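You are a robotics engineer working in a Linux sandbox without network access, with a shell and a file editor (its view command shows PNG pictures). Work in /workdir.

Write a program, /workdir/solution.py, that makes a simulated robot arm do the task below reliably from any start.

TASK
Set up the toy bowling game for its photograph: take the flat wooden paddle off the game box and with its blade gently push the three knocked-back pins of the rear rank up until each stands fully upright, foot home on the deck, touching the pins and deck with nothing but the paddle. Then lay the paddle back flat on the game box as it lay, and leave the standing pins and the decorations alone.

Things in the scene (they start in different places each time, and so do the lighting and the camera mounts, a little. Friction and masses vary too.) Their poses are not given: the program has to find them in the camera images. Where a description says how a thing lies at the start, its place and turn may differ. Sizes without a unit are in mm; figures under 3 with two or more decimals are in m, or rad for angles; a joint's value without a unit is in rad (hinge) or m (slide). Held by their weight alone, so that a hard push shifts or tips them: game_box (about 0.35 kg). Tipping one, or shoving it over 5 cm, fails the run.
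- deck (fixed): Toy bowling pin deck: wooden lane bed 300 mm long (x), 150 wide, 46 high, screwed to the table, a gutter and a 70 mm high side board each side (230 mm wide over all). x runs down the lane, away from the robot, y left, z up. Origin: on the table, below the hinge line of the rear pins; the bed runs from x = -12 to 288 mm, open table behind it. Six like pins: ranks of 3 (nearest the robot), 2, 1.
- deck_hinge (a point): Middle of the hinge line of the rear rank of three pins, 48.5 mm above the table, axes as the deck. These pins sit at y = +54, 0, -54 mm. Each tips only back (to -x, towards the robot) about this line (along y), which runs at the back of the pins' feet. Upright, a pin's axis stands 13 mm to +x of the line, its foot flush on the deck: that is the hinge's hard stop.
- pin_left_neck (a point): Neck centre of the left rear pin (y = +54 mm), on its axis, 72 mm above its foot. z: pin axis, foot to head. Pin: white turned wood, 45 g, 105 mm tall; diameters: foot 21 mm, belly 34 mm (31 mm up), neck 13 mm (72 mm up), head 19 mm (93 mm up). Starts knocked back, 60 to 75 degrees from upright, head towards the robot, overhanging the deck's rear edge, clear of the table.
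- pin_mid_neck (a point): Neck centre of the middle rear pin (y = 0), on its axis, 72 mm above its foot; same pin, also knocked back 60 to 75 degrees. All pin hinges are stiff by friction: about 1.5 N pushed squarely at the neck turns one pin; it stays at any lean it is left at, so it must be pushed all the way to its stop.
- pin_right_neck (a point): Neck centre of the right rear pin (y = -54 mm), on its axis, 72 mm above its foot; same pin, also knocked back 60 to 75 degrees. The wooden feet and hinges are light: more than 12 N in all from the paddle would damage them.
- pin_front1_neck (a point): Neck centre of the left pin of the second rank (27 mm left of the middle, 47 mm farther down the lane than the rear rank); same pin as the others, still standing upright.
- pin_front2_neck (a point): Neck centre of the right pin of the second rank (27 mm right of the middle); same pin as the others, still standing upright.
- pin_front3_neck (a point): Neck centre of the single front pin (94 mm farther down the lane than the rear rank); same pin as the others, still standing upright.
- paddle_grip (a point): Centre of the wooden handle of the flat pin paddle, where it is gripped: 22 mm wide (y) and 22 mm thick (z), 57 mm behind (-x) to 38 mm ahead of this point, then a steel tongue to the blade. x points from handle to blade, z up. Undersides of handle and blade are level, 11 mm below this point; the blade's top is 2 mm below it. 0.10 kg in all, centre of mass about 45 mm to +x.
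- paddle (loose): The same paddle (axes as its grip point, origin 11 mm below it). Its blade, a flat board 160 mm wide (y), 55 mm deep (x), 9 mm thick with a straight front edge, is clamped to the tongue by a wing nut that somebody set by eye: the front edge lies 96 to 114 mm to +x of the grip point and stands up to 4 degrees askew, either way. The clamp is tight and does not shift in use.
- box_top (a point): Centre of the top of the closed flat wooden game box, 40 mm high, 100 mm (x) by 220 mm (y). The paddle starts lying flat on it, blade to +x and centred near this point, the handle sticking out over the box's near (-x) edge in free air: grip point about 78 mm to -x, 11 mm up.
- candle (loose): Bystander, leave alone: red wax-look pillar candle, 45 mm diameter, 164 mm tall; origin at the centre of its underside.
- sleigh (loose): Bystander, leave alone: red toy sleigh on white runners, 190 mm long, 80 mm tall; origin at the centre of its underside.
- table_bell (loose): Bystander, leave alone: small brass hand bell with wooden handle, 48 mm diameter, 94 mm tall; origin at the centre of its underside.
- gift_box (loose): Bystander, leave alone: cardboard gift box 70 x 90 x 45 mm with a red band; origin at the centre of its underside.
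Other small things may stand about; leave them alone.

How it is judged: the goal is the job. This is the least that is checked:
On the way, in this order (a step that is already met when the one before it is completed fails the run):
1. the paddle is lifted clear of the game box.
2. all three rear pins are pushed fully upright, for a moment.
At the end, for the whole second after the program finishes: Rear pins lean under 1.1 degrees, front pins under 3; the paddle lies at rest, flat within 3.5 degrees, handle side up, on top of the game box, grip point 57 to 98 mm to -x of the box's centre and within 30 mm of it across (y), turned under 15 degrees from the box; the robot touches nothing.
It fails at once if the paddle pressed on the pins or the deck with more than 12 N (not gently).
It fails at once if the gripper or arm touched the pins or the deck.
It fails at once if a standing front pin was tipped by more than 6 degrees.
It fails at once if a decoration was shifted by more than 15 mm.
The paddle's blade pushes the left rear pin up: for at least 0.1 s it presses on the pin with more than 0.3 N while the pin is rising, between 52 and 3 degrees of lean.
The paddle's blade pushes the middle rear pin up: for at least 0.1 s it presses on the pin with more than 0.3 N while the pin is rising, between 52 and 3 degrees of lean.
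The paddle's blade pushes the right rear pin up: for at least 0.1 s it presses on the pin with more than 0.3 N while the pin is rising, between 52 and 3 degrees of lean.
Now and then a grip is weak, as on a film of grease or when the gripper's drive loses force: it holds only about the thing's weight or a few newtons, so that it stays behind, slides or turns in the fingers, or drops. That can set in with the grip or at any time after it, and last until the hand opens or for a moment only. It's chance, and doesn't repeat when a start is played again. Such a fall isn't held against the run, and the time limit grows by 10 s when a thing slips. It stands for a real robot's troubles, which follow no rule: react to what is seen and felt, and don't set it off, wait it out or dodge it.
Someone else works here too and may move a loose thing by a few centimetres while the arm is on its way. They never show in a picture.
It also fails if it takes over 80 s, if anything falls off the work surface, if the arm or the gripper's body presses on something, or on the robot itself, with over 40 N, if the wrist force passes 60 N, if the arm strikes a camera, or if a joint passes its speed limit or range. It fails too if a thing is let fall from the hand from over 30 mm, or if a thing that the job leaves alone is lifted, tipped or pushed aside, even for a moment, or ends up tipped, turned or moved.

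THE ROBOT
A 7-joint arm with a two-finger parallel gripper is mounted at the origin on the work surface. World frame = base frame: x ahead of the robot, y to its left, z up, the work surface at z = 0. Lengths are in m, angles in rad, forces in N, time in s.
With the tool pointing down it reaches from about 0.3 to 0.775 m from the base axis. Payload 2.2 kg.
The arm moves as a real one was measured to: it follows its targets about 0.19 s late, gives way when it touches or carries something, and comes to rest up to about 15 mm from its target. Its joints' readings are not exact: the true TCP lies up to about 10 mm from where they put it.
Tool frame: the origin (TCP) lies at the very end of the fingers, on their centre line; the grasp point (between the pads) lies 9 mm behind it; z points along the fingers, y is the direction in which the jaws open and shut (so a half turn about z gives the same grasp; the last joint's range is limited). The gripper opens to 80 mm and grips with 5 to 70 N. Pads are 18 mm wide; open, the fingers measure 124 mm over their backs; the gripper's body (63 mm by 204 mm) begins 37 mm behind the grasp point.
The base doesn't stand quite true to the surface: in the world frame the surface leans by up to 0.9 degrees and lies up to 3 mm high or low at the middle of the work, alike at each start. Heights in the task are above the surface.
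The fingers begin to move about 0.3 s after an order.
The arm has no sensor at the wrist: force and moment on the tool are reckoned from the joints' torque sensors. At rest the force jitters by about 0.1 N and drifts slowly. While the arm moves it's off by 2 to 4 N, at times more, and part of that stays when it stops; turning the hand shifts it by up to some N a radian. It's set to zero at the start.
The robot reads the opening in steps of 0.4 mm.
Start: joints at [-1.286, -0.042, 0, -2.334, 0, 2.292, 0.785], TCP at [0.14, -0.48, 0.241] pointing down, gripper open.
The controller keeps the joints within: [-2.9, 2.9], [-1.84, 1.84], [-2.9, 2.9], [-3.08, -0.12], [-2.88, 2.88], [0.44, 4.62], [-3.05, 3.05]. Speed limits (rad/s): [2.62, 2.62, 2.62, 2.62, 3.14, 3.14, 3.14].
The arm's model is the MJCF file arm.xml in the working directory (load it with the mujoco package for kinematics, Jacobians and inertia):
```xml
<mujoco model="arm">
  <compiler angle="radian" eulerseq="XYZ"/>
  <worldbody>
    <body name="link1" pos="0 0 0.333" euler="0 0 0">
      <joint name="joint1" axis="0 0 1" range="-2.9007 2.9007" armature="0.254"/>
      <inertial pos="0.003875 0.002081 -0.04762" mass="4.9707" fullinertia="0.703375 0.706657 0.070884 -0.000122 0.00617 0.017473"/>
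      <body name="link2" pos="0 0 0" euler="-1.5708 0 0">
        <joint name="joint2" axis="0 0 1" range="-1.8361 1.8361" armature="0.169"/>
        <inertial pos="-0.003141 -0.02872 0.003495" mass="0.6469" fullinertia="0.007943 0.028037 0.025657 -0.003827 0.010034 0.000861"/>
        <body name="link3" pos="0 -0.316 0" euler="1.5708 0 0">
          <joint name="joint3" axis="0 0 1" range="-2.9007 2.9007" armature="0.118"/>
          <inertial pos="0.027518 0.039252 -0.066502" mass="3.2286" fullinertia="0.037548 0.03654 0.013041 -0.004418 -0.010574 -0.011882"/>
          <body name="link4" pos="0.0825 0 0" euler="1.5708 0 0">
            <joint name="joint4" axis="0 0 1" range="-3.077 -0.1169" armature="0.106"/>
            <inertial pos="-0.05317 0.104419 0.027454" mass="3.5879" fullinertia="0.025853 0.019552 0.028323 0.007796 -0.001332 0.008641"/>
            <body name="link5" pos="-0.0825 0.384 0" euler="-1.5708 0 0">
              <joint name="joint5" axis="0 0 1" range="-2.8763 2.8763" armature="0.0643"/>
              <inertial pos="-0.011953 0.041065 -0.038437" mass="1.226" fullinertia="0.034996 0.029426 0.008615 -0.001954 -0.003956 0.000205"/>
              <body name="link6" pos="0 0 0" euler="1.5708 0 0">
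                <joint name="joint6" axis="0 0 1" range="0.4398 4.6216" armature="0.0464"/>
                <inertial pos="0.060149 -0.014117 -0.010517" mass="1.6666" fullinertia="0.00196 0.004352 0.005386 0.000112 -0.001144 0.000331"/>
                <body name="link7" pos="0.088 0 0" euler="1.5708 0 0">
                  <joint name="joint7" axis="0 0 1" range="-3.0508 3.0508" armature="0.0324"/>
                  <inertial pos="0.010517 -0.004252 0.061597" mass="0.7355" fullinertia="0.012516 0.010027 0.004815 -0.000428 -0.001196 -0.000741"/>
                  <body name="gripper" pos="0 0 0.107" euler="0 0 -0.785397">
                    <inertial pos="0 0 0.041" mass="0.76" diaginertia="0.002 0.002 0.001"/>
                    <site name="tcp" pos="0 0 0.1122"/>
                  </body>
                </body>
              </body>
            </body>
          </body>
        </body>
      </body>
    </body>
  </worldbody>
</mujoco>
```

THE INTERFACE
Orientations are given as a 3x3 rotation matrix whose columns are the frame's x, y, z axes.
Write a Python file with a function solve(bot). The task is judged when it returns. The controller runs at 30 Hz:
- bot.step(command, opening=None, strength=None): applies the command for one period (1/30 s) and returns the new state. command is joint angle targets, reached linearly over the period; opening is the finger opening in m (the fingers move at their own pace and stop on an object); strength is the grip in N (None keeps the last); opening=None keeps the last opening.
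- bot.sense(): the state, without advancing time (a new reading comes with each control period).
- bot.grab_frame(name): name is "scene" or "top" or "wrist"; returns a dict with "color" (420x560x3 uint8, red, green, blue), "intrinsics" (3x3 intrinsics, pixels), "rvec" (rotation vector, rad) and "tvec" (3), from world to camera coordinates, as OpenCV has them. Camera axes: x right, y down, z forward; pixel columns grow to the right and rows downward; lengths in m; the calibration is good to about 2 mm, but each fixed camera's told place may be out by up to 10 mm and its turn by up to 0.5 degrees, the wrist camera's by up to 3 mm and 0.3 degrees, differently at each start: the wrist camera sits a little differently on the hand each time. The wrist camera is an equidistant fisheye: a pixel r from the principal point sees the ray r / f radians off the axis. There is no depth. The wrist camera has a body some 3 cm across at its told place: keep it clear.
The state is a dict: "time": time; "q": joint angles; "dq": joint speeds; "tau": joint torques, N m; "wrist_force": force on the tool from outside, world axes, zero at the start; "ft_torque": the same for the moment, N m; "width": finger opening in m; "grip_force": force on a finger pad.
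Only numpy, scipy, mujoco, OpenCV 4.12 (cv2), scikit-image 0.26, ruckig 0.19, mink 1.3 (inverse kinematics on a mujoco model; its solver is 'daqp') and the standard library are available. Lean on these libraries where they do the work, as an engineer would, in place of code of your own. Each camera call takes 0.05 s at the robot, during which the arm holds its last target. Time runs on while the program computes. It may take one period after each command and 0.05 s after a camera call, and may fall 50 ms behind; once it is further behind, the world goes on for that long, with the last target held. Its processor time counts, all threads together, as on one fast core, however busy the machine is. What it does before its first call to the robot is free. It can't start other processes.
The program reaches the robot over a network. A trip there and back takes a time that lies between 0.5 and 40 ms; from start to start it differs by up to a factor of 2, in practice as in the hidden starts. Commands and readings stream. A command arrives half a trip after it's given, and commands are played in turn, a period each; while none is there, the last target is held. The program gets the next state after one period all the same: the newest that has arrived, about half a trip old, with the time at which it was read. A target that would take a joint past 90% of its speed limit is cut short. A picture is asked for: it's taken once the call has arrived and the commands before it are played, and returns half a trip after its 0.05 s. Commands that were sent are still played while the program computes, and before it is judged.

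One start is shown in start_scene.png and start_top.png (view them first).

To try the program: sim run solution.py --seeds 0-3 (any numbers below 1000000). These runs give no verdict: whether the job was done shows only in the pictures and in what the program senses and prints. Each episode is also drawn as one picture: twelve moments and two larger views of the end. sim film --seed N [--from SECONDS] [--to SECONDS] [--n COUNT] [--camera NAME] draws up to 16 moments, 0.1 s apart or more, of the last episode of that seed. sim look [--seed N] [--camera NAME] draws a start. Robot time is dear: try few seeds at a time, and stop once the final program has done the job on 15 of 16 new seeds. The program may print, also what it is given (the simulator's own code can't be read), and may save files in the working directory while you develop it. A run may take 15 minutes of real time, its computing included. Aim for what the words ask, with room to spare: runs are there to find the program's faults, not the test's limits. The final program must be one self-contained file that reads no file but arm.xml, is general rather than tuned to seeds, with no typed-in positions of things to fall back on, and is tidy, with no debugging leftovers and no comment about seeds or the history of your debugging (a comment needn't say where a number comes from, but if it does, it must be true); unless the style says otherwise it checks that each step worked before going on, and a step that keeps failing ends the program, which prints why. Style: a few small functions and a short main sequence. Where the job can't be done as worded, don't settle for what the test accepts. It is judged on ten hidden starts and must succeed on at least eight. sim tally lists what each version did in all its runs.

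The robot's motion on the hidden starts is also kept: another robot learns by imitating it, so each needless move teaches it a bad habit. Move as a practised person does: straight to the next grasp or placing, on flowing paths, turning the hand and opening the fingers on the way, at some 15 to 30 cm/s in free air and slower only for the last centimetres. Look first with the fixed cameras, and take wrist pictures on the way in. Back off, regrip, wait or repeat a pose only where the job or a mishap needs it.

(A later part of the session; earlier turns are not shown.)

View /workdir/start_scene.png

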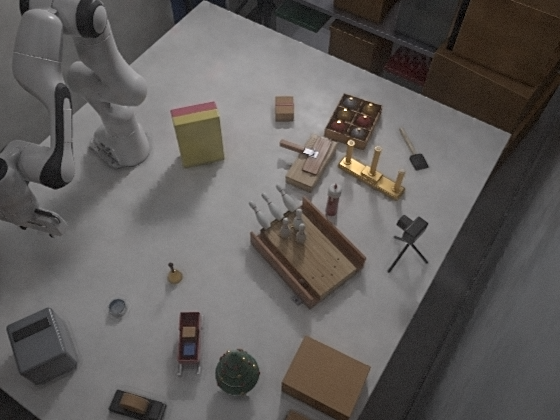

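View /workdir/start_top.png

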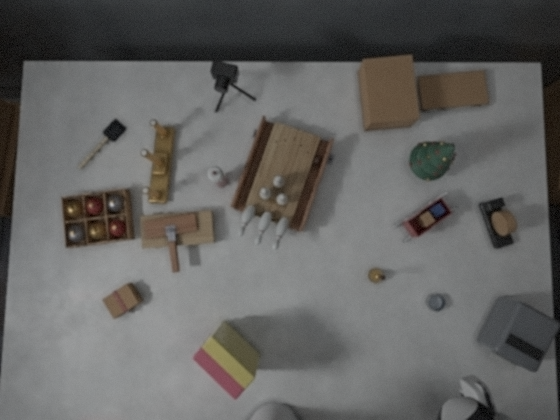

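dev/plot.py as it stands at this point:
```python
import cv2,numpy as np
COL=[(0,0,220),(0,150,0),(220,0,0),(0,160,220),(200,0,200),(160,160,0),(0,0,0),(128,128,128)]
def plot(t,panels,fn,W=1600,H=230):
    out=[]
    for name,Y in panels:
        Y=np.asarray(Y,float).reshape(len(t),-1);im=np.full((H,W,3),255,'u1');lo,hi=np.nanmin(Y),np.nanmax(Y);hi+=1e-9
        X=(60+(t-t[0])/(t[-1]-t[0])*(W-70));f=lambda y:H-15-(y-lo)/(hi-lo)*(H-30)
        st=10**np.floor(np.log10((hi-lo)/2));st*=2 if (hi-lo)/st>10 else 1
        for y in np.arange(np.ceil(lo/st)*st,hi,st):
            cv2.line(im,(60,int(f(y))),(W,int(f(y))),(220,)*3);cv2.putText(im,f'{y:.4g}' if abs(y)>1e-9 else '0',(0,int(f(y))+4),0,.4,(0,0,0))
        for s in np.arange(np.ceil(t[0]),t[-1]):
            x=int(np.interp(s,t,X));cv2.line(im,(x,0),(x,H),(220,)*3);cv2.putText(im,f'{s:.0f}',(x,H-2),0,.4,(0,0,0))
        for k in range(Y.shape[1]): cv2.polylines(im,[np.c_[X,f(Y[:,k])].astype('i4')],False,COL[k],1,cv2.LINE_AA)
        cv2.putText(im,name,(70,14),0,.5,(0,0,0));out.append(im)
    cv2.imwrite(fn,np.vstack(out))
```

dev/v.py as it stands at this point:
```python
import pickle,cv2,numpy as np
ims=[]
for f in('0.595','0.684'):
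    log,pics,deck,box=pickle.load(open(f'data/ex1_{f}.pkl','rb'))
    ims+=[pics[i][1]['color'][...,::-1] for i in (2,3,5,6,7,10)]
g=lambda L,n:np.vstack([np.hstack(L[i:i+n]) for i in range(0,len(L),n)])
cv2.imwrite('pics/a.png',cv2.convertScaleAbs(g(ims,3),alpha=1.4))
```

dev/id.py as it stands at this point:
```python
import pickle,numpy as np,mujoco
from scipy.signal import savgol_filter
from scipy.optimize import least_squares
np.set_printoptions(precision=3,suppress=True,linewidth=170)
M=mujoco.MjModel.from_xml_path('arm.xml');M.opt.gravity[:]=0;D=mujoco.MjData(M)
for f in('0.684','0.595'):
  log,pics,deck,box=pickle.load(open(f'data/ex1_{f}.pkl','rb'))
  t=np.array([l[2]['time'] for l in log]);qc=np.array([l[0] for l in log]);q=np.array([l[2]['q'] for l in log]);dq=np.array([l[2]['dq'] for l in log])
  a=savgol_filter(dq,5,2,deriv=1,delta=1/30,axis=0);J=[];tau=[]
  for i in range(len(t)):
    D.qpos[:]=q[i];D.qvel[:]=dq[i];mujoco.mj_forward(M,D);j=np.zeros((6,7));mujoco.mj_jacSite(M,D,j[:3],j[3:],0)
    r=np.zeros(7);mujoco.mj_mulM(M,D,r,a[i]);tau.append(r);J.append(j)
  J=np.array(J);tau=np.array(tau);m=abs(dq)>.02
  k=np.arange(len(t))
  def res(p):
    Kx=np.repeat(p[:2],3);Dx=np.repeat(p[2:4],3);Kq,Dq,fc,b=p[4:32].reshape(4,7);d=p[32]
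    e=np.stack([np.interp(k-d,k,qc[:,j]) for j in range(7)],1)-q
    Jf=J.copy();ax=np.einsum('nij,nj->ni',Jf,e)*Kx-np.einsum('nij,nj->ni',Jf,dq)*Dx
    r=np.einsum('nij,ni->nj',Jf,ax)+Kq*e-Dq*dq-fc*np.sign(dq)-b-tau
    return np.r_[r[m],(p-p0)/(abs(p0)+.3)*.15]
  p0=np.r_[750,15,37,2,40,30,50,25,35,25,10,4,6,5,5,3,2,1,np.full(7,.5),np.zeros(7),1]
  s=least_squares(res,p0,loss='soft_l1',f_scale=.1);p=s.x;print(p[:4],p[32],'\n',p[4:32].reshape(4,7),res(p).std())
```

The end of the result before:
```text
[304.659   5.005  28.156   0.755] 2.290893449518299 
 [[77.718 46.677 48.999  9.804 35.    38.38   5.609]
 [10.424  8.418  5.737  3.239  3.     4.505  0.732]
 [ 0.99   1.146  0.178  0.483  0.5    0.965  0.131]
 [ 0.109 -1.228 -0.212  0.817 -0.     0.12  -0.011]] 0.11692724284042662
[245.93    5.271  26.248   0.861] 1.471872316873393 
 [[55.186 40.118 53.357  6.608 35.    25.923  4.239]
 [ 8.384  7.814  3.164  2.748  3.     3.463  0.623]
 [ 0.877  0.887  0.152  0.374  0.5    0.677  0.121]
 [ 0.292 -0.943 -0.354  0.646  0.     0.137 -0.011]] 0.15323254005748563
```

```bash
cd /workdir; cat > dev/vis.py <<'E'
import cv2
import numpy as np
from scipy.spatial.transform import Rotation

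cv2.setNumThreads(1)

def pose(x=0., y=0., z=0., yaw=0., pitch=0., roll=0.):
    """4x4 frame; positive pitch dips its x axis."""
    T = np.eye(4)
    T[:3, :3] = Rotation.from_euler("ZYX", [yaw, pitch, roll]).as_matrix()
    T[:3, 3] = x, y, z
    return T

def coords(T):
    return np.r_[T[:3, 3], Rotation.from_matrix(T[:3, :3]).as_euler("ZYX")]

def apply(T, points):
    return points @ T[:3, :3].T + T[:3, 3]

inv = np.linalg.inv

class View:
    def __init__(self, frame, fisheye):
        self.rgb = cv2.GaussianBlur(frame["color"].astype(np.float32), (0, 0), 0.8)
        self.K, self.fisheye = np.array(frame["intrinsics"]), fisheye
        self.T = np.eye(4)
        self.T[:3, :3] = Rotation.from_rotvec(np.array(frame["rvec"])).as_matrix()
        self.T[:3, 3] = frame["tvec"]
        self.eye = inv(self.T)[:3, 3]

    def project(self, points):
        c = apply(self.T, points)
        r = np.hypot(c[..., 0], c[..., 1]) + 1e-9
        scale = np.arctan2(r, c[..., 2]) / r if self.fisheye else 1 / c[..., 2]
        return c[..., :2] * scale[..., None] * self.K.diagonal()[:2] + self.K[:2, 2]

    def sample(self, uv):
        return cv2.remap(self.rgb, uv.astype(np.float32), None, cv2.INTER_LINEAR, borderMode=cv2.BORDER_REPLICATE)

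WOOD, PALE, REDWOOD, WHITE = np.array([[1.2, 0, -1.2], [0, .7, 0], [1.1, -1.6, 0], [-.8, 0, 1.2]])

def outline(lo, hi, eye, contrast, keep=lambda p, t: True, step=0.005):
    """Silhouette of a cuboid seen from eye: rows of point, tangent, outward direction, contrast"""
    corners, rows = np.array([lo, hi]), []
    facing = np.array([eye < lo, eye > hi])
    for a, b, c in ((0, 1, 2), (1, 2, 0), (2, 0, 1)):
        along = np.arange(lo[a] + step / 2 + .001, hi[a] - step / 2, step)
        for i in (0, 1):
            for j in (0, 1):
                if facing[i, b] != facing[j, c]:
                    r = np.zeros((len(along), 12))
                    r[:, a], r[:, b], r[:, c] = along, corners[i, b], corners[j, c]
                    r[:, 3 + a], r[:, 6 + b], r[:, 6 + c], r[:, 9:] = 1, 2 * i - 1, 2 * j - 1, contrast
                    rows.append(r)
    rows = np.vstack(rows)
    return rows[keep(rows[:, :3].T, rows[:, 3:6].T) & np.ones(len(rows), bool)]

def bulge(centre, radius, length, eye, n=20):
    """Silhouette of an upright spheroid"""
    ray = (centre - eye) / np.linalg.norm(centre - eye)
    u = np.cross(ray, [0, 1, 0]); u /= np.linalg.norm(u)
    a = np.linspace(0, 2 * np.pi, n, endpoint=False)[:, None]
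    out = np.cos(a) * u + np.sin(a) * np.cross(ray, u)
    axes = np.array([radius, radius, length])
    p = centre + out * axes ** 2 / np.linalg.norm(out * axes, axis=1, keepdims=True)
    return np.c_[p, np.cross(ray, out), out, np.tile(WHITE, (n, 1))]

FRONT=((.060, .027), (.060, -.027), (.107, 0))
def deck_edges(eye):
    between = lambda y: abs(abs(y) - .027) < .006
    rows = [outline([-.012, -.115, 0], [.288, .115, .070], eye, WOOD, lambda p, t: t[1] == 0),
            outline([-.012, -.075, 0], [.288, .075, .046], eye, WOOD, lambda p, t: (t[1] == 1) & ((p[0] > 0) | between(p[1])), .003),
            outline([-.012, -.075, .046], [.288, .075, .046], eye, PALE, lambda p, t: t[0] == 1)]
    for x, y in FRONT:
        rows += [bulge(np.array([x, y, .077]), .017, .037, eye), bulge(np.array([x, y, .139]), .0095, .012, eye)]
    return np.vstack(rows)

def box_edges(eye):
    return outline([-.05, -.11, -.04], [.05, .11, 0], eye, WOOD, lambda p, t: (p[0] > 0) | (abs(p[1]) > .025))

def blade_edges(eye):
    return outline([-.055, -.08, -.009], [0, .08, 0], eye, REDWOOD, lambda p, t: (p[0] > -.01) | (abs(p[1]) > .025), .004)

def handle_edges(eye):
    return outline([-.057, -.011, -.011], [.038, .011, .011], eye, REDWOOD, step=.003)

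def match(view, T, rows, reach):
    p = apply(T, rows[:, :3]); uv = view.project(p)
    t = view.project(p + 1e-4 * rows[:, 3:6] @ T[:3, :3].T) - uv
    o = view.project(p + 1e-4 * rows[:, 6:9] @ T[:3, :3].T) - uv
    n = t[:, ::-1] * [1, -1] / (np.linalg.norm(t, axis=1, keepdims=True)+1e-12)
    n *= np.sign((n * o).sum(1, keepdims=True))
    k = max(3, int(reach * view.K[0, 0] / np.linalg.norm(T[:3, 3] - view.eye)))
    s = np.arange(-k - 2, k + 3)
    rgb = view.sample(uv[:, None] + s[:, None] * n[:, None])
    level = np.einsum("nsc,nc->ns", rgb, rows[:, 9:]) / (rgb.mean((1, 2))[:, None] + 10)
    drop = level[:, :-2] - level[:, 2:]
    i = 1 + (drop * np.exp(-0.5 * (s[1:-1] / k) ** 2))[:, 1:-1].argmax(1)
    a, b, c = (drop[np.arange(len(i)), i + d] for d in (-1, 0, 1))
    offset = s[i + 1] + np.clip((a - c) / np.minimum(2 * (a - 2 * b + c), -1e-9), -1, 1)
    seen = (uv > 4).all(1) & (uv < (556, 375 if view.fisheye else 416)).all(1)
    return uv + offset[:, None] * n, n, seen, np.clip(b / .06 - .5, 0, 1) * seen, k

def refine(view, parts, x0, sigma, reaches=(.012, .008, .005, .003, .002), x=None, draw=None):
    """parts: [(edges, place)], place(x)->4x4"""
    x = np.array(x0 if x is None else x, float); sigma = np.array(sigma)
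    for reach in reaches:
        rows = [edges(apply(inv(place(x)), view.eye)) for edges, place in parts]
        found = [match(view, place(x), r, reach) for r, (_, place) in zip(rows, parts)]
        target, normal, seen, strength = (np.concatenate([f[i] for f in found]) for i in range(4))
        def error(x):
            p = np.vstack([apply(place(x), r[:, :3]) for r, (_, place) in zip(rows, parts)])
            return ((view.project(p) - target) * normal).sum(1)
        e0 = error(x)
        J = np.stack([(error(x + d) - e0) / 1e-5 for d in 1e-5 * np.eye(len(x))], 1)
        e = e0
        for scale in np.geomspace(found[0][4], max(.6,found[0][4]/8), 6):
            w = strength / (1 + (e / scale) ** 2) ** 2 / 2
            dx = np.linalg.solve(J.T @ (w[:, None] * J) + np.diag(sigma ** -2), (x0 - x) / sigma ** 2 - J.T @ (w * e0))
            e = e0 + J @ dx
        x += dx
    good = (abs(e) < 1.2) & (strength > .3)
    if draw is not None:
        uv = view.project(np.vstack([apply(place(x), r[:, :3]) for r, (_, place) in zip(rows, parts)]))
        for p, g, s in zip(uv, good, seen):
            if s: cv2.circle(draw, tuple(((p + .5) * 2 * 8 - 4).astype(int)), 10, (0, 255, 0) if g else (0, 0, 255), -1, cv2.LINE_AA, 3)
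    return x, good.sum() / max(seen.sum(), 30)

whole = lambda x: pose(*x[:6])
blade_of = lambda x: whole(x) @ pose(x[6], 0, -.002, x[7])
E
cat > dev/t1.py <<'E'
import pickle,time
from vis import *
np.set_printoptions(precision=4,suppress=True,linewidth=150)
ims=[]
for f in('0.595','0.684'):
    log,pics,deck,box=pickle.load(open(f'data/ex1_{f}.pkl','rb'))
    for i in (0,1,2,3,4,9,10):
        v=View(pics[i][1],i>1);im=cv2.convertScaleAbs(cv2.resize(pics[i][1]['color'][...,::-1],None,fx=2,fy=2),alpha=1.3);t=time.time()
        x,q=refine(v,[(deck_edges,whole)],np.r_[deck[:2],0,deck[2],0,0],[.03,.03,.01,.1,.012,.012],(.025,.018,.012,.008,.005,.003,.002),draw=im);print('deck',i,x,q,time.time()-t)
        if i in(3,4):ims.append(im)
    for i in (0,1,5,6,7,8):
        v=View(pics[i][1],i>1);im=cv2.convertScaleAbs(cv2.resize(pics[i][1]['color'][...,::-1],None,fx=2,fy=2),alpha=1.3)
        x,q=refine(v,[(box_edges,whole)],np.r_[box[:2],.04,box[2],0,0],[.03,.03,.01,.1,.012,.012],(.025,.018,.012,.008,.005,.003,.002),draw=im);print('box',i,x,q)
        x,q=refine(v,[(handle_edges,whole),(blade_edges,blade_of)],np.r_[coords(whole(x)@pose(-.078,0,.011)),.105,0],[.03,.03,.01,.1,.012,.012,.01,.05],(.015,.012,.008,.005,.003,.002),draw=im);print('   pad',i,x,q)
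        if i in(6,):ims.append(im)
g=lambda L,n:np.vstack([np.hstack(L[i:i+n]) for i in range(0,len(L),n)])
cv2.imwrite('pics/a.png',g([ims[i] for i in(0,2,4,5)],2))
E
python dev/t1.py
```

View /workdir/pics/a.png

```text
deck 0 [ 0.5968  0.0445 -0.0085  0.0346  0.0117  0.0009] 0.9111617312072893 0.08356499671936035
deck 1 [ 0.6032  0.0441 -0.0136  0.0313  0.0084  0.0042] 0.8587699316628702 0.08699297904968262
deck 2 [ 0.6037  0.0257  0.0035  0.0308  0.0032 -0.0159] 0.8092783505154639 0.07673192024230957
deck 3 [ 0.6051  0.0255  0.0045  0.0297  0.0022 -0.0087] 0.8111587982832618 0.05890965461730957
deck 4 [ 0.6092  0.0172 -0.004   0.0482  0.0016 -0.0193] 0.5371428571428571 0.05769824981689453
deck 9 [ 0.6067  0.028   0.0046  0.0285  0.0023 -0.0009] 0.71875 0.08696413040161133
deck 10 [ 0.5902  0.0302  0.0022 -0.1213  0.001   0.0004] 0.1875 0.09758758544921875
box 0 [ 0.6359  0.3181  0.0304  0.122   0.0019 -0.0016] 1.0
   pad 0 [ 0.5604  0.2947  0.0435  0.1096  0.0013 -0.0008  0.1033 -0.0232] 0.8142076502732241
box 1 [ 0.6434  0.3054  0.0354  0.1245  0.0016 -0.0001] 0.796875
   pad 1 [ 0.5712  0.2895  0.0463  0.09    0.0016  0.0018  0.1023 -0.0028] 0.8087431693989071
box 5 [ 0.6479  0.2974  0.0472  0.1268 -0.0007  0.001 ] 0.9736842105263158
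   pad 5 [ 0.5736  0.2759  0.056   0.1252 -0.0023 -0.0022  0.0946 -0.0435] 0.5082872928176796
box 6 [ 0.6472  0.2983  0.0466  0.128   0.     -0.0014] 0.9649122807017544
   pad 6 [ 0.5671  0.2764  0.0487  0.1402 -0.0025 -0.0014  0.0996 -0.0576] 0.47513812154696133
box 7 [ 0.6464  0.2996  0.0461  0.1291 -0.0015 -0.0105] 0.9878048780487805
   pad 7 [ 0.5676  0.2784  0.0543  0.1193 -0.0132 -0.0199  0.1006 -0.0316] 0.43646408839779005
box 8 [ 0.6481  0.297   0.0474  0.1252 -0.      0.0023] 0.9736842105263158
   pad 8 [ 0.5706  0.2751  0.0492  0.1364 -0.0005 -0.0029  0.0969 -0.0569] 0.5580110497237569
deck 0 [ 0.6844 -0.1151  0.0079 -0.201   0.0109 -0.0071] 0.8997722095671982 0.06763148307800293
deck 1 [ 0.6752 -0.1006 -0.005  -0.2041  0.0028  0.0054] 0.8656036446469249 0.07023048400878906
deck 2 [ 0.6826 -0.1282  0.0042 -0.1934 -0.0007 -0.0186] 0.7815533980582524 0.06970906257629395
deck 3 [ 0.6839 -0.1283  0.0059 -0.1951 -0.0003 -0.0129] 0.836 0.07082533836364746
deck 4 [ 0.6866 -0.1291  0.0049 -0.1979 -0.0085 -0.0206] 0.7784090909090909 0.06637740135192871
deck 9 [ 0.6853 -0.1265  0.0057 -0.1948  0.0015 -0.0022] 0.9104477611940298 0.06723642349243164
deck 10 [ 0.6849 -0.1259  0.0061 -0.1923  0.0025 -0.0024] 0.8275862068965517 0.06776285171508789
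box 0 [ 0.6215  0.2577  0.039   0.2931  0.0003 -0.0005] 0.9921875
   pad 0 [0.5448 0.2438 0.0513 0.213  0.0008 0.0014 0.1012 0.0285] 0.7759562841530054
box 1 [ 0.6071  0.2728  0.0388  0.2975  0.0001 -0.0035] 0.984375
   pad 1 [ 0.5319  0.2579  0.0496  0.2109  0.0016 -0.0014  0.1031  0.0214] 0.8032786885245902
box 5 [0.623  0.2464 0.0476 0.3002 0.002  0.0002] 0.956140350877193
   pad 5 [ 0.5433  0.2323  0.0573  0.2287  0.0009 -0.0032  0.1023  0.042 ] 0.6243093922651933
box 6 [ 0.6225  0.2473  0.047   0.3022  0.0029 -0.0033] 0.9736842105263158
   pad 6 [ 0.5435  0.235   0.0565  0.2204  0.0005 -0.0085  0.1013  0.0534] 0.6022099447513812
box 7 [ 0.6221  0.2479  0.0468  0.3034  0.0008 -0.0066] 1.0
   pad 7 [ 0.5378  0.2326  0.0557  0.2384 -0.002  -0.0098  0.1069  0.0368] 0.6956521739130435
box 8 [ 0.6231  0.2462  0.0477  0.2995  0.0023 -0.0007] 1.0
   pad 8 [ 0.5434  0.2326  0.0572  0.2348  0.0009 -0.0068  0.1024  0.036 ] 0.7016574585635359
```

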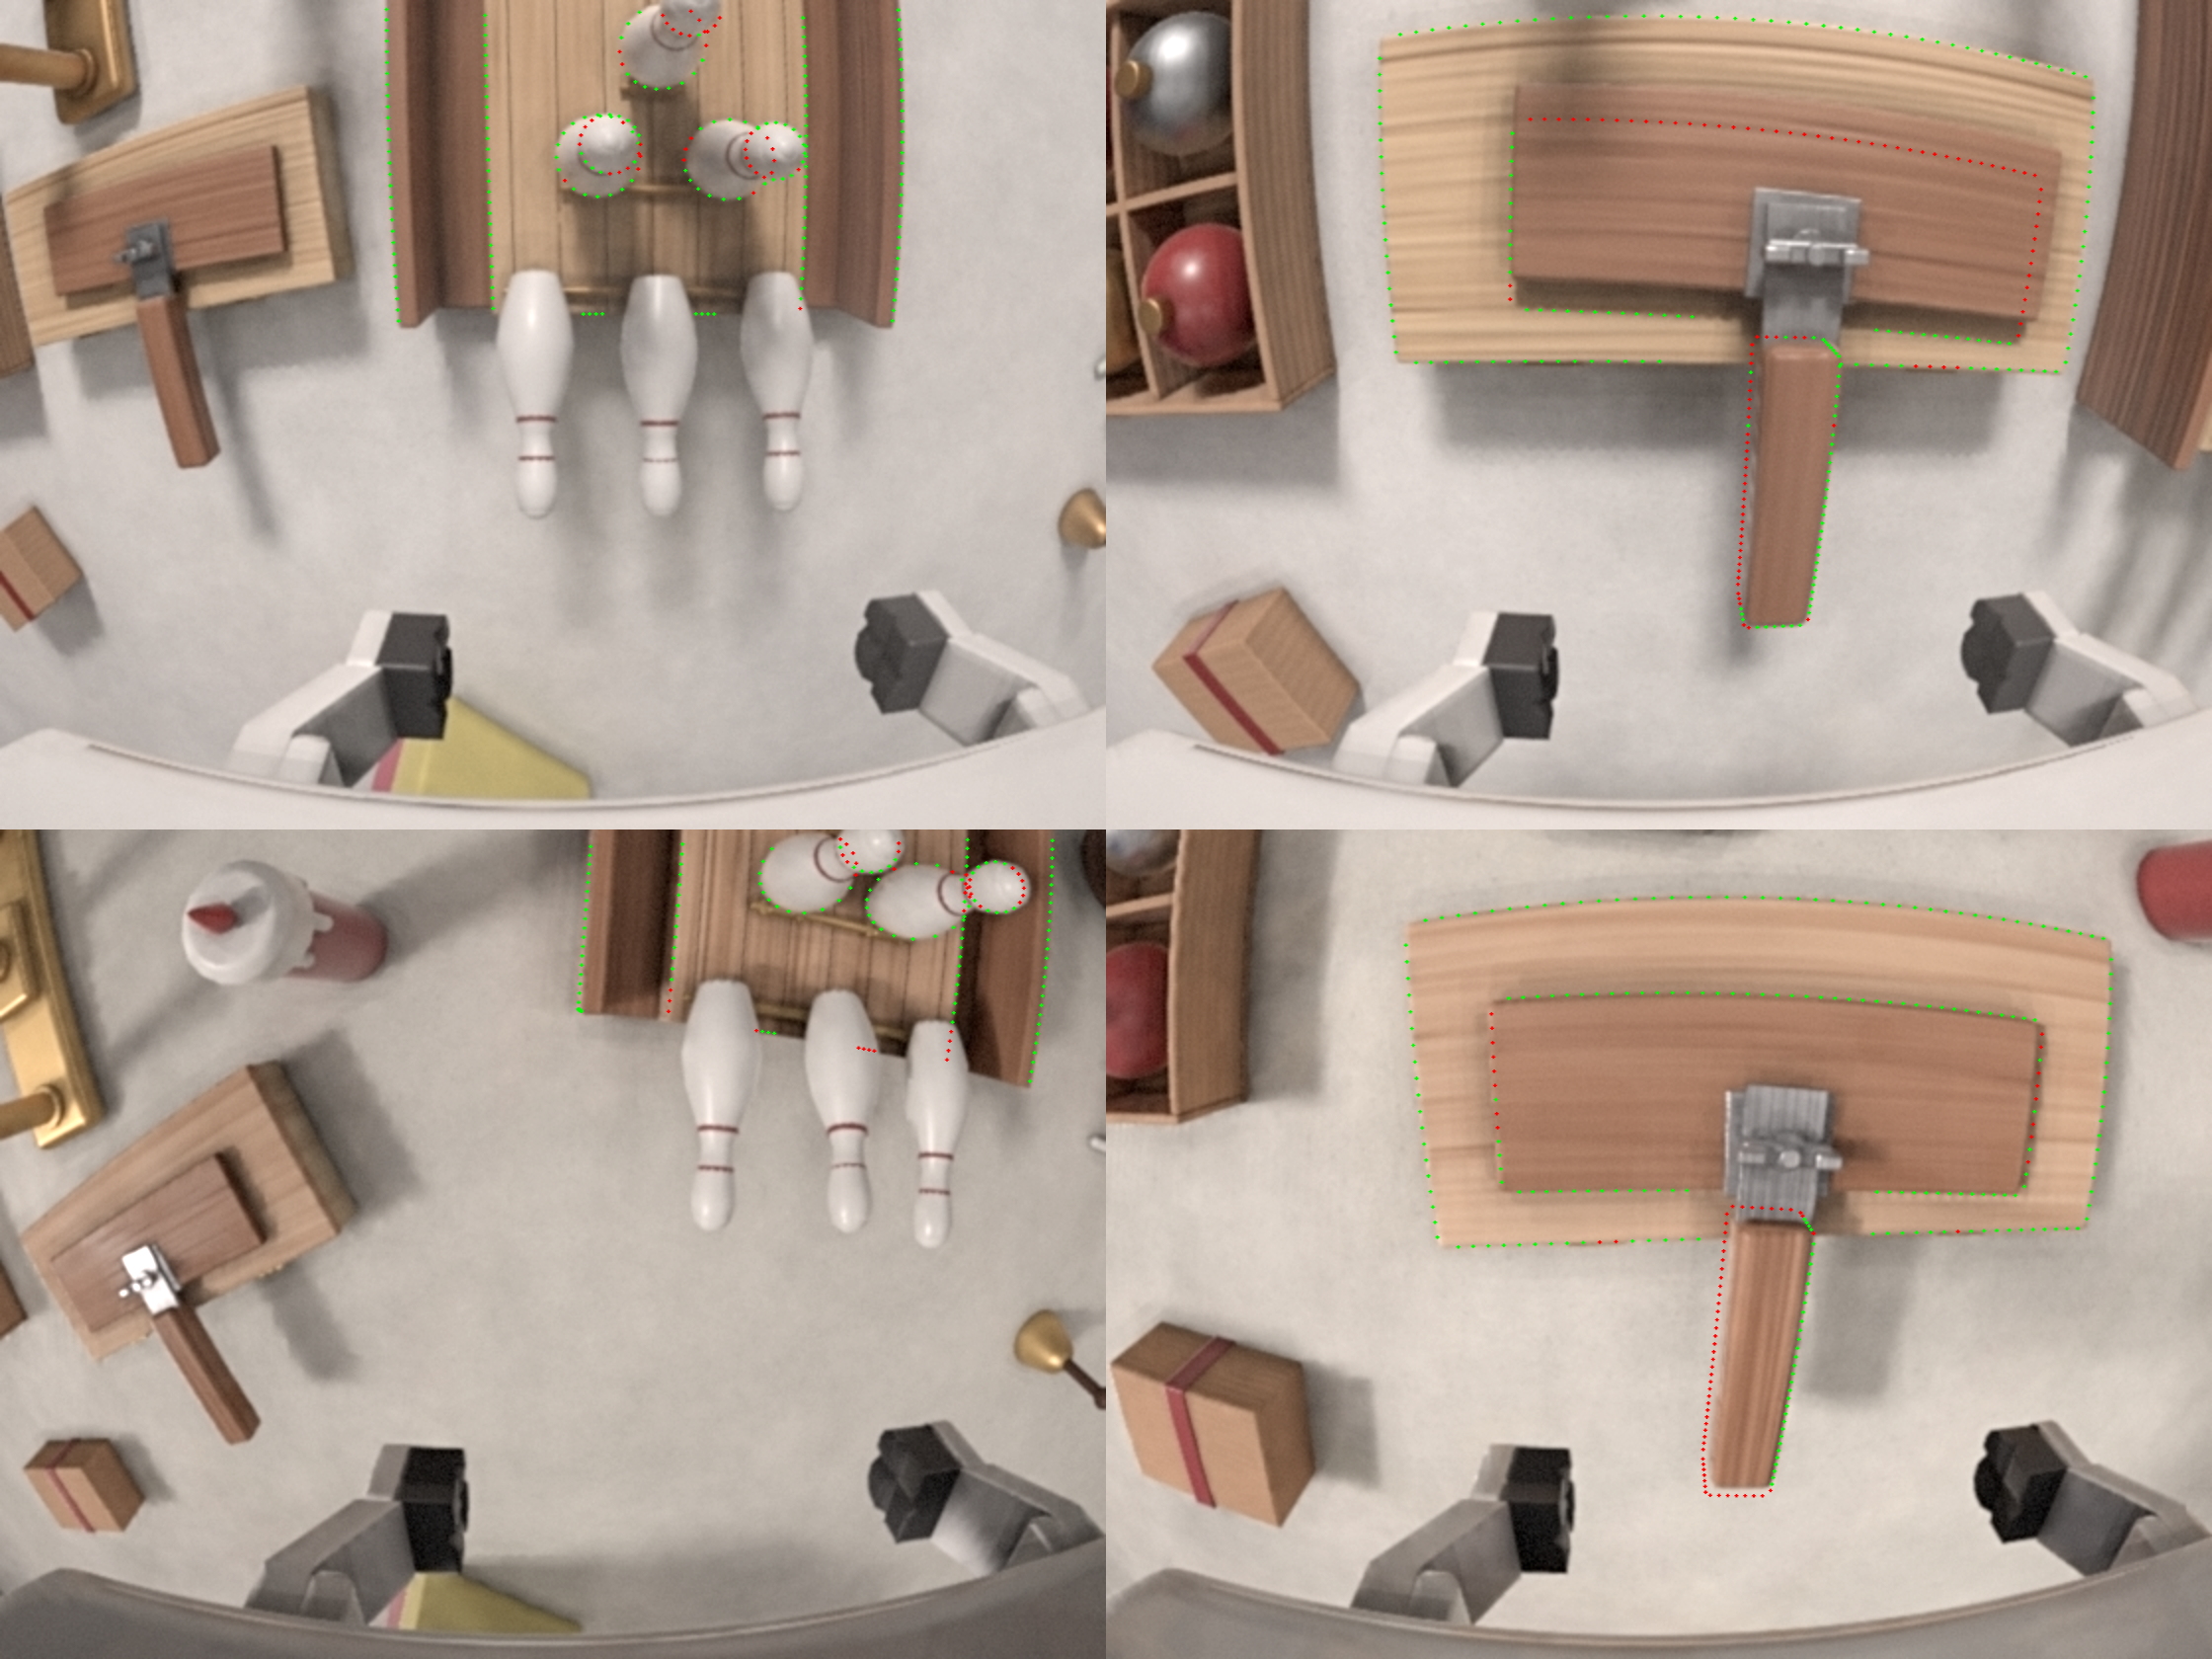

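```bash
cd /workdir; cat > dev/armc.py <<'E'
from collections import deque
import mink, mujoco, numpy as np
from ruckig import InputParameter, OutputParameter, Result, Ruckig
from vis import pose, coords, inv, View
MODEL = mujoco.MjModel.from_xml_path("arm.xml")
DT = 1/30
FLIP = pose(roll=np.pi)
class Arm:
    LAG = 0.2
    STICTION = np.array([.008, .013, .004, .017, .008, .022, .012])
    KP, KI, KS = .5, 3., .03
    def __init__(self, bot):
        self.bot, self.state = bot, bot.sense()
        self.ik, self.fk = mink.Configuration(MODEL, self.state["q"]), mink.Configuration(MODEL)
        self.task = mink.FrameTask("tcp", "site", 1, 0.3, lm_damping=1e-3)
        self.posture = mink.PostureTask(MODEL, [0, 0, .03, 0, 0, 0, 0])
        self.posture.set_target(np.zeros(7))
        self.otg, self.plan, self.out = Ruckig(6, DT), InputParameter(6), OutputParameter(6)
        self.plan.current_position = self.plan.target_position = coords(self.hand)
        self.plan.max_acceleration, self.plan.max_jerk = [.6] * 3 + [2] * 3, [4] * 3 + [12] * 3
        self.past = deque([np.r_[self.state["time"], self.ik.q]], 20)
        self.slack, self.trim, self.push = np.zeros((3, 7))
        self.opening = self.strength = None
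        self.servo = True

    @property
    def hand(self):
        self.fk.update(self.state["q"])
        return self.fk.get_transform_frame_to_world("tcp", "site").as_matrix() @ FLIP

    def tick(self):
        moving = self.otg.update(self.plan, self.out) == Result.Working
        self.out.pass_to_input(self.plan)
        self.task.set_target(mink.SE3.from_matrix(pose(*self.out.new_position) @ FLIP))
        before = self.ik.q
        for _ in range(2):
            self.ik.integrate_inplace(mink.solve_ik(self.ik, [self.task, self.posture], DT, "daqp", 1e-6), DT)
        q = self.ik.q
        self.past.append(np.r_[self.state["time"], q])
        past = np.array(self.past).T
        error = np.array([np.interp(self.state["time"] - self.LAG, past[0], p) for p in past[1:]]) - self.state["q"]
        self.slack = np.clip(self.slack + 3 * (q - before), -self.STICTION, self.STICTION)
        if self.servo:
            dq = np.abs(self.state["dq"])
            calm = 1 / (1 + (max(dq.max(), abs(q-before).max()/DT) / .3) ** 2)
            error = np.clip(error, -.015, .015) * calm
            self.trim += DT * (self.KI * error + self.KS * np.tanh(error / .002) * (dq < .005))
            self.trim = np.clip(self.trim, -.06, .06)
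            self.push = self.KP * error
        self.state = self.bot.step(q + self.slack + self.trim + self.push, self.opening, self.strength)
        return moving

    def aim(self, goal, speed):
        target = coords(goal)
        way = np.abs(target - self.plan.current_position)[:3] + 1e-6
        self.plan.target_position = target
        self.plan.max_velocity = [speed * way.max() / np.linalg.norm(way)] * 3 + [1.0] * 3

    def go(self, goal, speed=.28, blend=0):
        self.aim(goal, speed)
        while self.tick() and np.linalg.norm(goal[:3, 3] - self.plan.current_position[:3]) > blend: pass
    def wait(self,t):
        for _ in range(round(t/DT)): self.tick()
E
cat > dev/fake.py <<'E'
import mujoco,numpy as np
from collections import deque
class Fake:
    def __init__(s,k=1):
        s.M=mujoco.MjModel.from_xml_path('arm.xml');s.M.opt.gravity[:]=0;s.M.opt.timestep=1/600;s.M.dof_frictionloss[:]=np.array([.93,1,.3,.43,.5,.8,.125])*k;s.M.opt.noslip_iterations=3
        s.D=mujoco.MjData(s.M);s.D.qpos[:]=[-1.286,-.042,0,-2.334,0,2.292,.785];mujoco.mj_forward(s.M,s.D);s.c=deque([s.D.qpos.copy()]*25);s.log=[];s.F=lambda p:np.zeros(3)
    def sense(s): return dict(time=s.D.time,q=s.D.qpos.copy(),dq=s.D.qvel+np.random.randn(7)*.0015)
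    def step(s,q,*a):
        q0=s.c[-1];D=s.D;J=np.zeros((6,7))
        for i in range(20):
            s.c.append(q0+(q-q0)*(i+1)/20);e=s.c.popleft()-D.qpos;mujoco.mj_jacSite(s.M,D,J[:3],J[3:],0)
            D.qfrc_applied[:]=J.T@(np.repeat([275,5],3)*(J@e)-np.repeat([27,.8],3)*(J@D.qvel)+np.r_[s.F(D.site_xpos[0]),0,0,0])+np.array([65,43,50,8,35,32,5])*e-np.array([9.4,8,4,3,3,4,.7])*D.qvel+D.qfrc_bias+np.array([-.2,1.1,.3,-.7,0,-.13,0])
            mujoco.mj_step(s.M,D)
        return s.sense()
E
cat > dev/t2.py <<'E'
from armc import *;from fake import Fake;from plot import plot
P=[]
for KP,KI,KS in((0,0,0),(.5,3,.03),(1,4,.06)):
    b=Fake();a=Arm(b);a.KP,a.KI,a.KS=KP,KI,KS;L=[];tk=a.tick
    def tick():
        r=tk();L.append(np.r_[a.state['time'],coords(a.hand),a.plan.current_position]);return r
    a.tick=tick
    a.go(pose(.57,-.05,.25,-.2),blend=.08);a.go(pose(.55,.25,.2,.2),blend=.05);a.go(pose(.55,.25,.09,.2),.2,.02);a.go(pose(.55,.25,.045,.2),.06);a.wait(1)
    a.go(pose(.55,.25,.18,.2),blend=.05);a.go(pose(.44,0,.18,-.2),blend=.05);a.go(pose(.44,0,.06,-.2),.2,.02);a.go(pose(.48,-.01,.06,-.2),.08,.01)
    for th in np.radians(np.arange(75,7,-8)): a.go(pose(.55-.07*np.sin(th),-.01+.014*np.sin(th)-.014,.045+.07*np.cos(th),-.2),.045,.005)
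    a.go(pose(.55,-.024,.115,-.2),.01);a.wait(1)
    L=np.array(L);E=L[6:,1:7]-L[:-6,7:];t=L[6:,0]
    P+=[('mm',np.clip(E[:,:3]*1e3,-10,10)),('deg',np.clip(np.degrees(E[:,3:]),-2,2))]
plot(t,[('p',L[6:,1:4])]+P,'pics/a.png')
E
python dev/t2.py
```

View /workdir/pics/a.png

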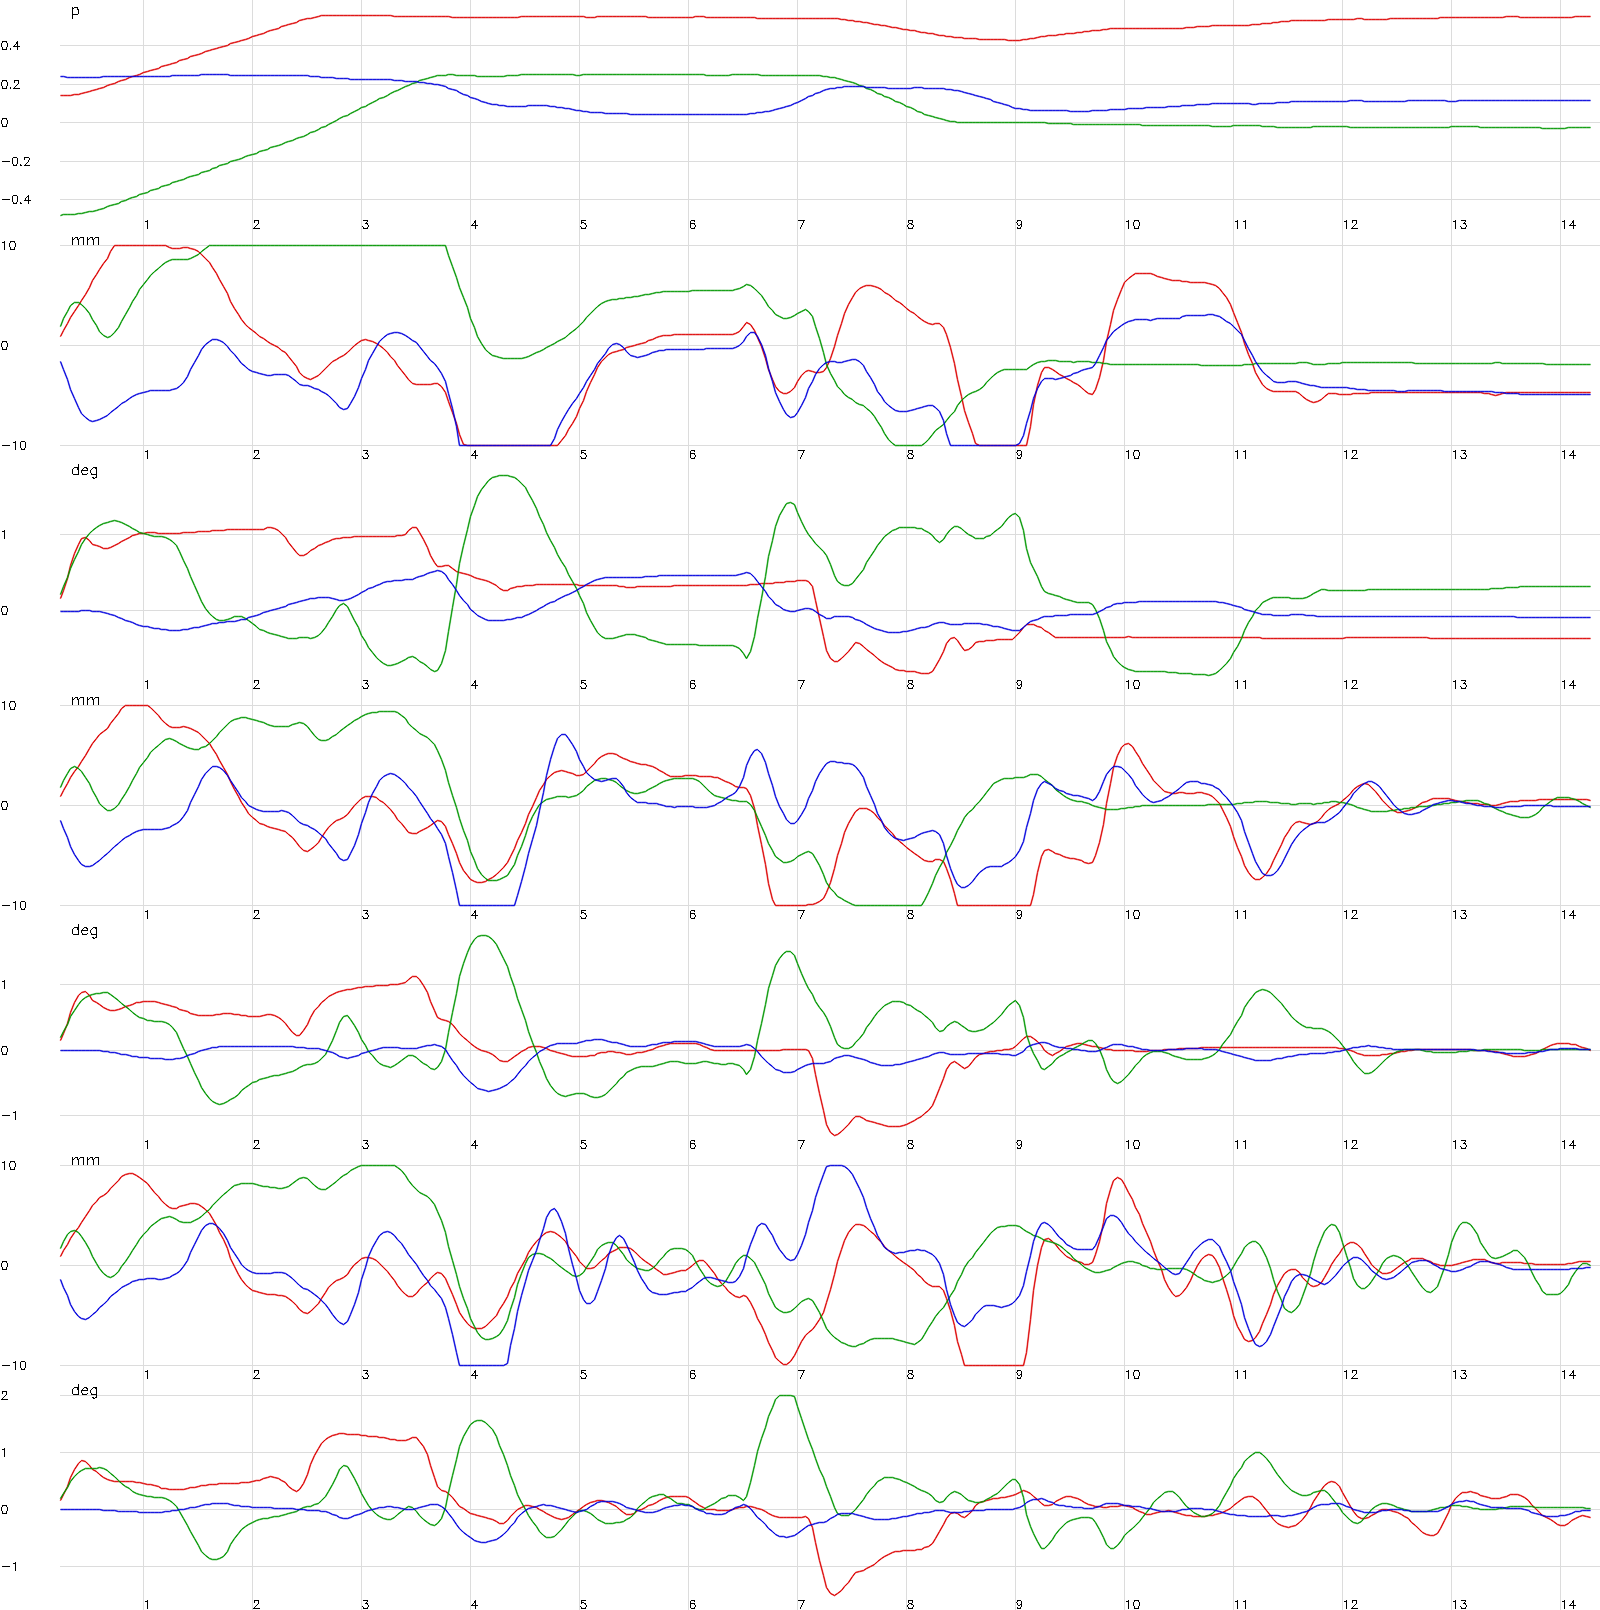

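```bash
cd /workdir; cat > dev/id.py <<'E'
import pickle,numpy as np,mujoco
from scipy.signal import savgol_filter
from scipy.optimize import least_squares
np.set_printoptions(precision=3,suppress=True,linewidth=170)
M=mujoco.MjModel.from_xml_path('arm.xml');M.opt.gravity[:]=0;D=mujoco.MjData(M)
for f in('0.684','0.595'):
 log,pics,deck,box=pickle.load(open(f'data/ex1_{f}.pkl','rb'))
 t=np.array([l[2]['time'] for l in log]);qc=np.array([l[0] for l in log]);q=np.array([l[2]['q'] for l in log]);dq=np.array([l[2]['dq'] for l in log])
 a=savgol_filter(dq,5,2,deriv=1,delta=1/30,axis=0)
 for back in (0,.1122):
  J=[];tau=[]
  for i in range(len(t)):
    D.qpos[:]=q[i];D.qvel[:]=dq[i];mujoco.mj_forward(M,D);j=np.zeros((6,7));mujoco.mj_jac(M,D,j[:3],j[3:],D.site_xpos[0]-back*D.site_xmat[0].reshape(3,3)[:,2],8)
    r=np.zeros(7);mujoco.mj_mulM(M,D,r,a[i]);tau.append(r+D.qfrc_bias);J.append(j)
  J=np.array(J);tau=np.array(tau);m=abs(dq)>.02
  k=np.arange(len(t))
  def res(p):
    Kx=np.repeat(p[:2],3);Dx=np.repeat(p[2:4],3);Kq,Dq,fc,b=p[4:32].reshape(4,7);d=p[32]
    e=np.stack([np.interp(k-d,k,qc[:,j]) for j in range(7)],1)-q
    ax=np.einsum('nij,nj->ni',J,e)*Kx-np.einsum('nij,nj->ni',J,dq)*Dx
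    r=np.einsum('nij,ni->nj',J,ax)+Kq*e-Dq*dq-fc*np.sign(dq)-b-tau
    Kd=np.einsum('nij,i,nij->nj',J,Kx,J)+Kq
    return np.r_[(r/Kd)[m]*1e3,(p-p0)/(abs(p0)+.3)*W]
  p0=np.r_[400,15,37,2,40,30,50,25,35,25,10,4,6,5,5,3,2,1,np.full(7,.5),np.zeros(7),1]
  for w in (1,1000):
    W=np.ones(33)*.5;W[:18]=w;W[11:18]=min(w,3)
    s=least_squares(res,p0,loss='soft_l1',f_scale=1,x_scale=abs(p0)+.3);p=s.x;print(f,back,w,p[:4],p[32],'\n',p[4:32].reshape(4,7),res(p)[:-33].std())
E
python dev/id.py
```

```text
0.684 0 1 [400.016  17.313  32.554   2.082] 2.7854272202569885 
 [[64.917 40.718 57.283 14.553 35.    61.786  9.77 ]
 [ 7.778  7.463  5.254  4.2    3.     6.358  1.164]
 [ 0.928  1.14   0.54   0.497  0.5    1.771  0.337]
 [ 0.088 -1.522 -0.174  1.177  0.     0.086 -0.039]] 0.9050471601231679
0.684 0 1000 [397.566  15.234  37.02    1.996] 2.537513176360101 
 [[40.002 30.005 50.    24.996 35.    25.014 10.   ]
 [ 5.049  5.79   5.02   6.111  3.     3.153  1.248]
 [ 0.754  0.971  0.497  0.727  0.5    0.728  0.315]
 [ 0.033 -1.426 -0.248  1.223  0.     0.326 -0.033]] 1.606463637751481
0.684 0.1122 1 [405.785  17.883  34.882   2.239] 2.628334968373838 
 [[50.1   29.788 46.094 26.274 35.    24.532  9.948]
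 [ 6.341  6.639  4.967  5.854  3.     2.211  1.225]
 [ 0.951  1.179  0.648  0.734  0.5    0.791  0.348]
 [ 0.067 -1.409 -0.083  1.128  0.     0.146 -0.04 ]] 0.5372914863128189
0.684 0.1122 1000 [399.977  15.013  36.998   1.998] 2.464317858830131 
 [[40.001 29.999 50.    25.    35.    24.998 10.   ]
 [ 5.242  6.56   5.003  5.82   3.     2.435  1.266]
 [ 0.893  1.176  0.601  0.717  0.5    0.76   0.313]
 [ 0.029 -1.371 -0.153  1.097  0.     0.131 -0.034]] 0.5870449084643925
0.595 0 1 [375.603  14.661  31.      1.807] 2.4522130308528447 
 [[63.351 46.588 71.925 14.676 35.    68.516  8.456]
 [ 7.817  8.24   5.975  4.282  3.     7.056  1.022]
 [ 0.998  1.087  0.434  0.576  0.5    1.969  0.289]
 [ 0.202 -1.368 -0.254  1.117 -0.     0.052 -0.033]] 1.0673473599426415
0.595 0 1000 [393.415  15.076  37.029   1.997] 2.27131234451201 
 [[40.002 30.008 50.    24.997 35.    25.012  9.999]
 [ 5.142  5.691  4.794  6.201  3.     3.089  1.257]
 [ 0.773  0.847  0.465  0.73   0.5    0.767  0.314]
 [ 0.112 -1.301 -0.272  1.204  0.     0.31  -0.033]] 1.9370718615805884
0.595 0.1122 1 [397.233  19.006  34.608   2.401] 2.3420880534641175 
 [[47.733 31.484 46.269 26.672 35.    22.85  10.259]
 [ 6.151  6.948  6.081  5.924  3.     2.022  1.28 ]
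 [ 0.904  1.059  0.588  0.719  0.5    0.775  0.366]
 [ 0.152 -1.291 -0.045  1.107 -0.     0.177 -0.042]] 0.653323621953271
0.595 0.1122 1000 [399.858  15.02   37.007   1.998] 2.2272736491182172 
 [[40.    30.001 50.    25.    35.    24.998  9.999]
 [ 5.31   6.563  4.911  5.779  3.     2.399  1.267]
 [ 0.86   1.034  0.571  0.721  0.5    0.765  0.313]
 [ 0.101 -1.247 -0.135  1.088 -0.     0.154 -0.034]] 0.7256491846579061
```

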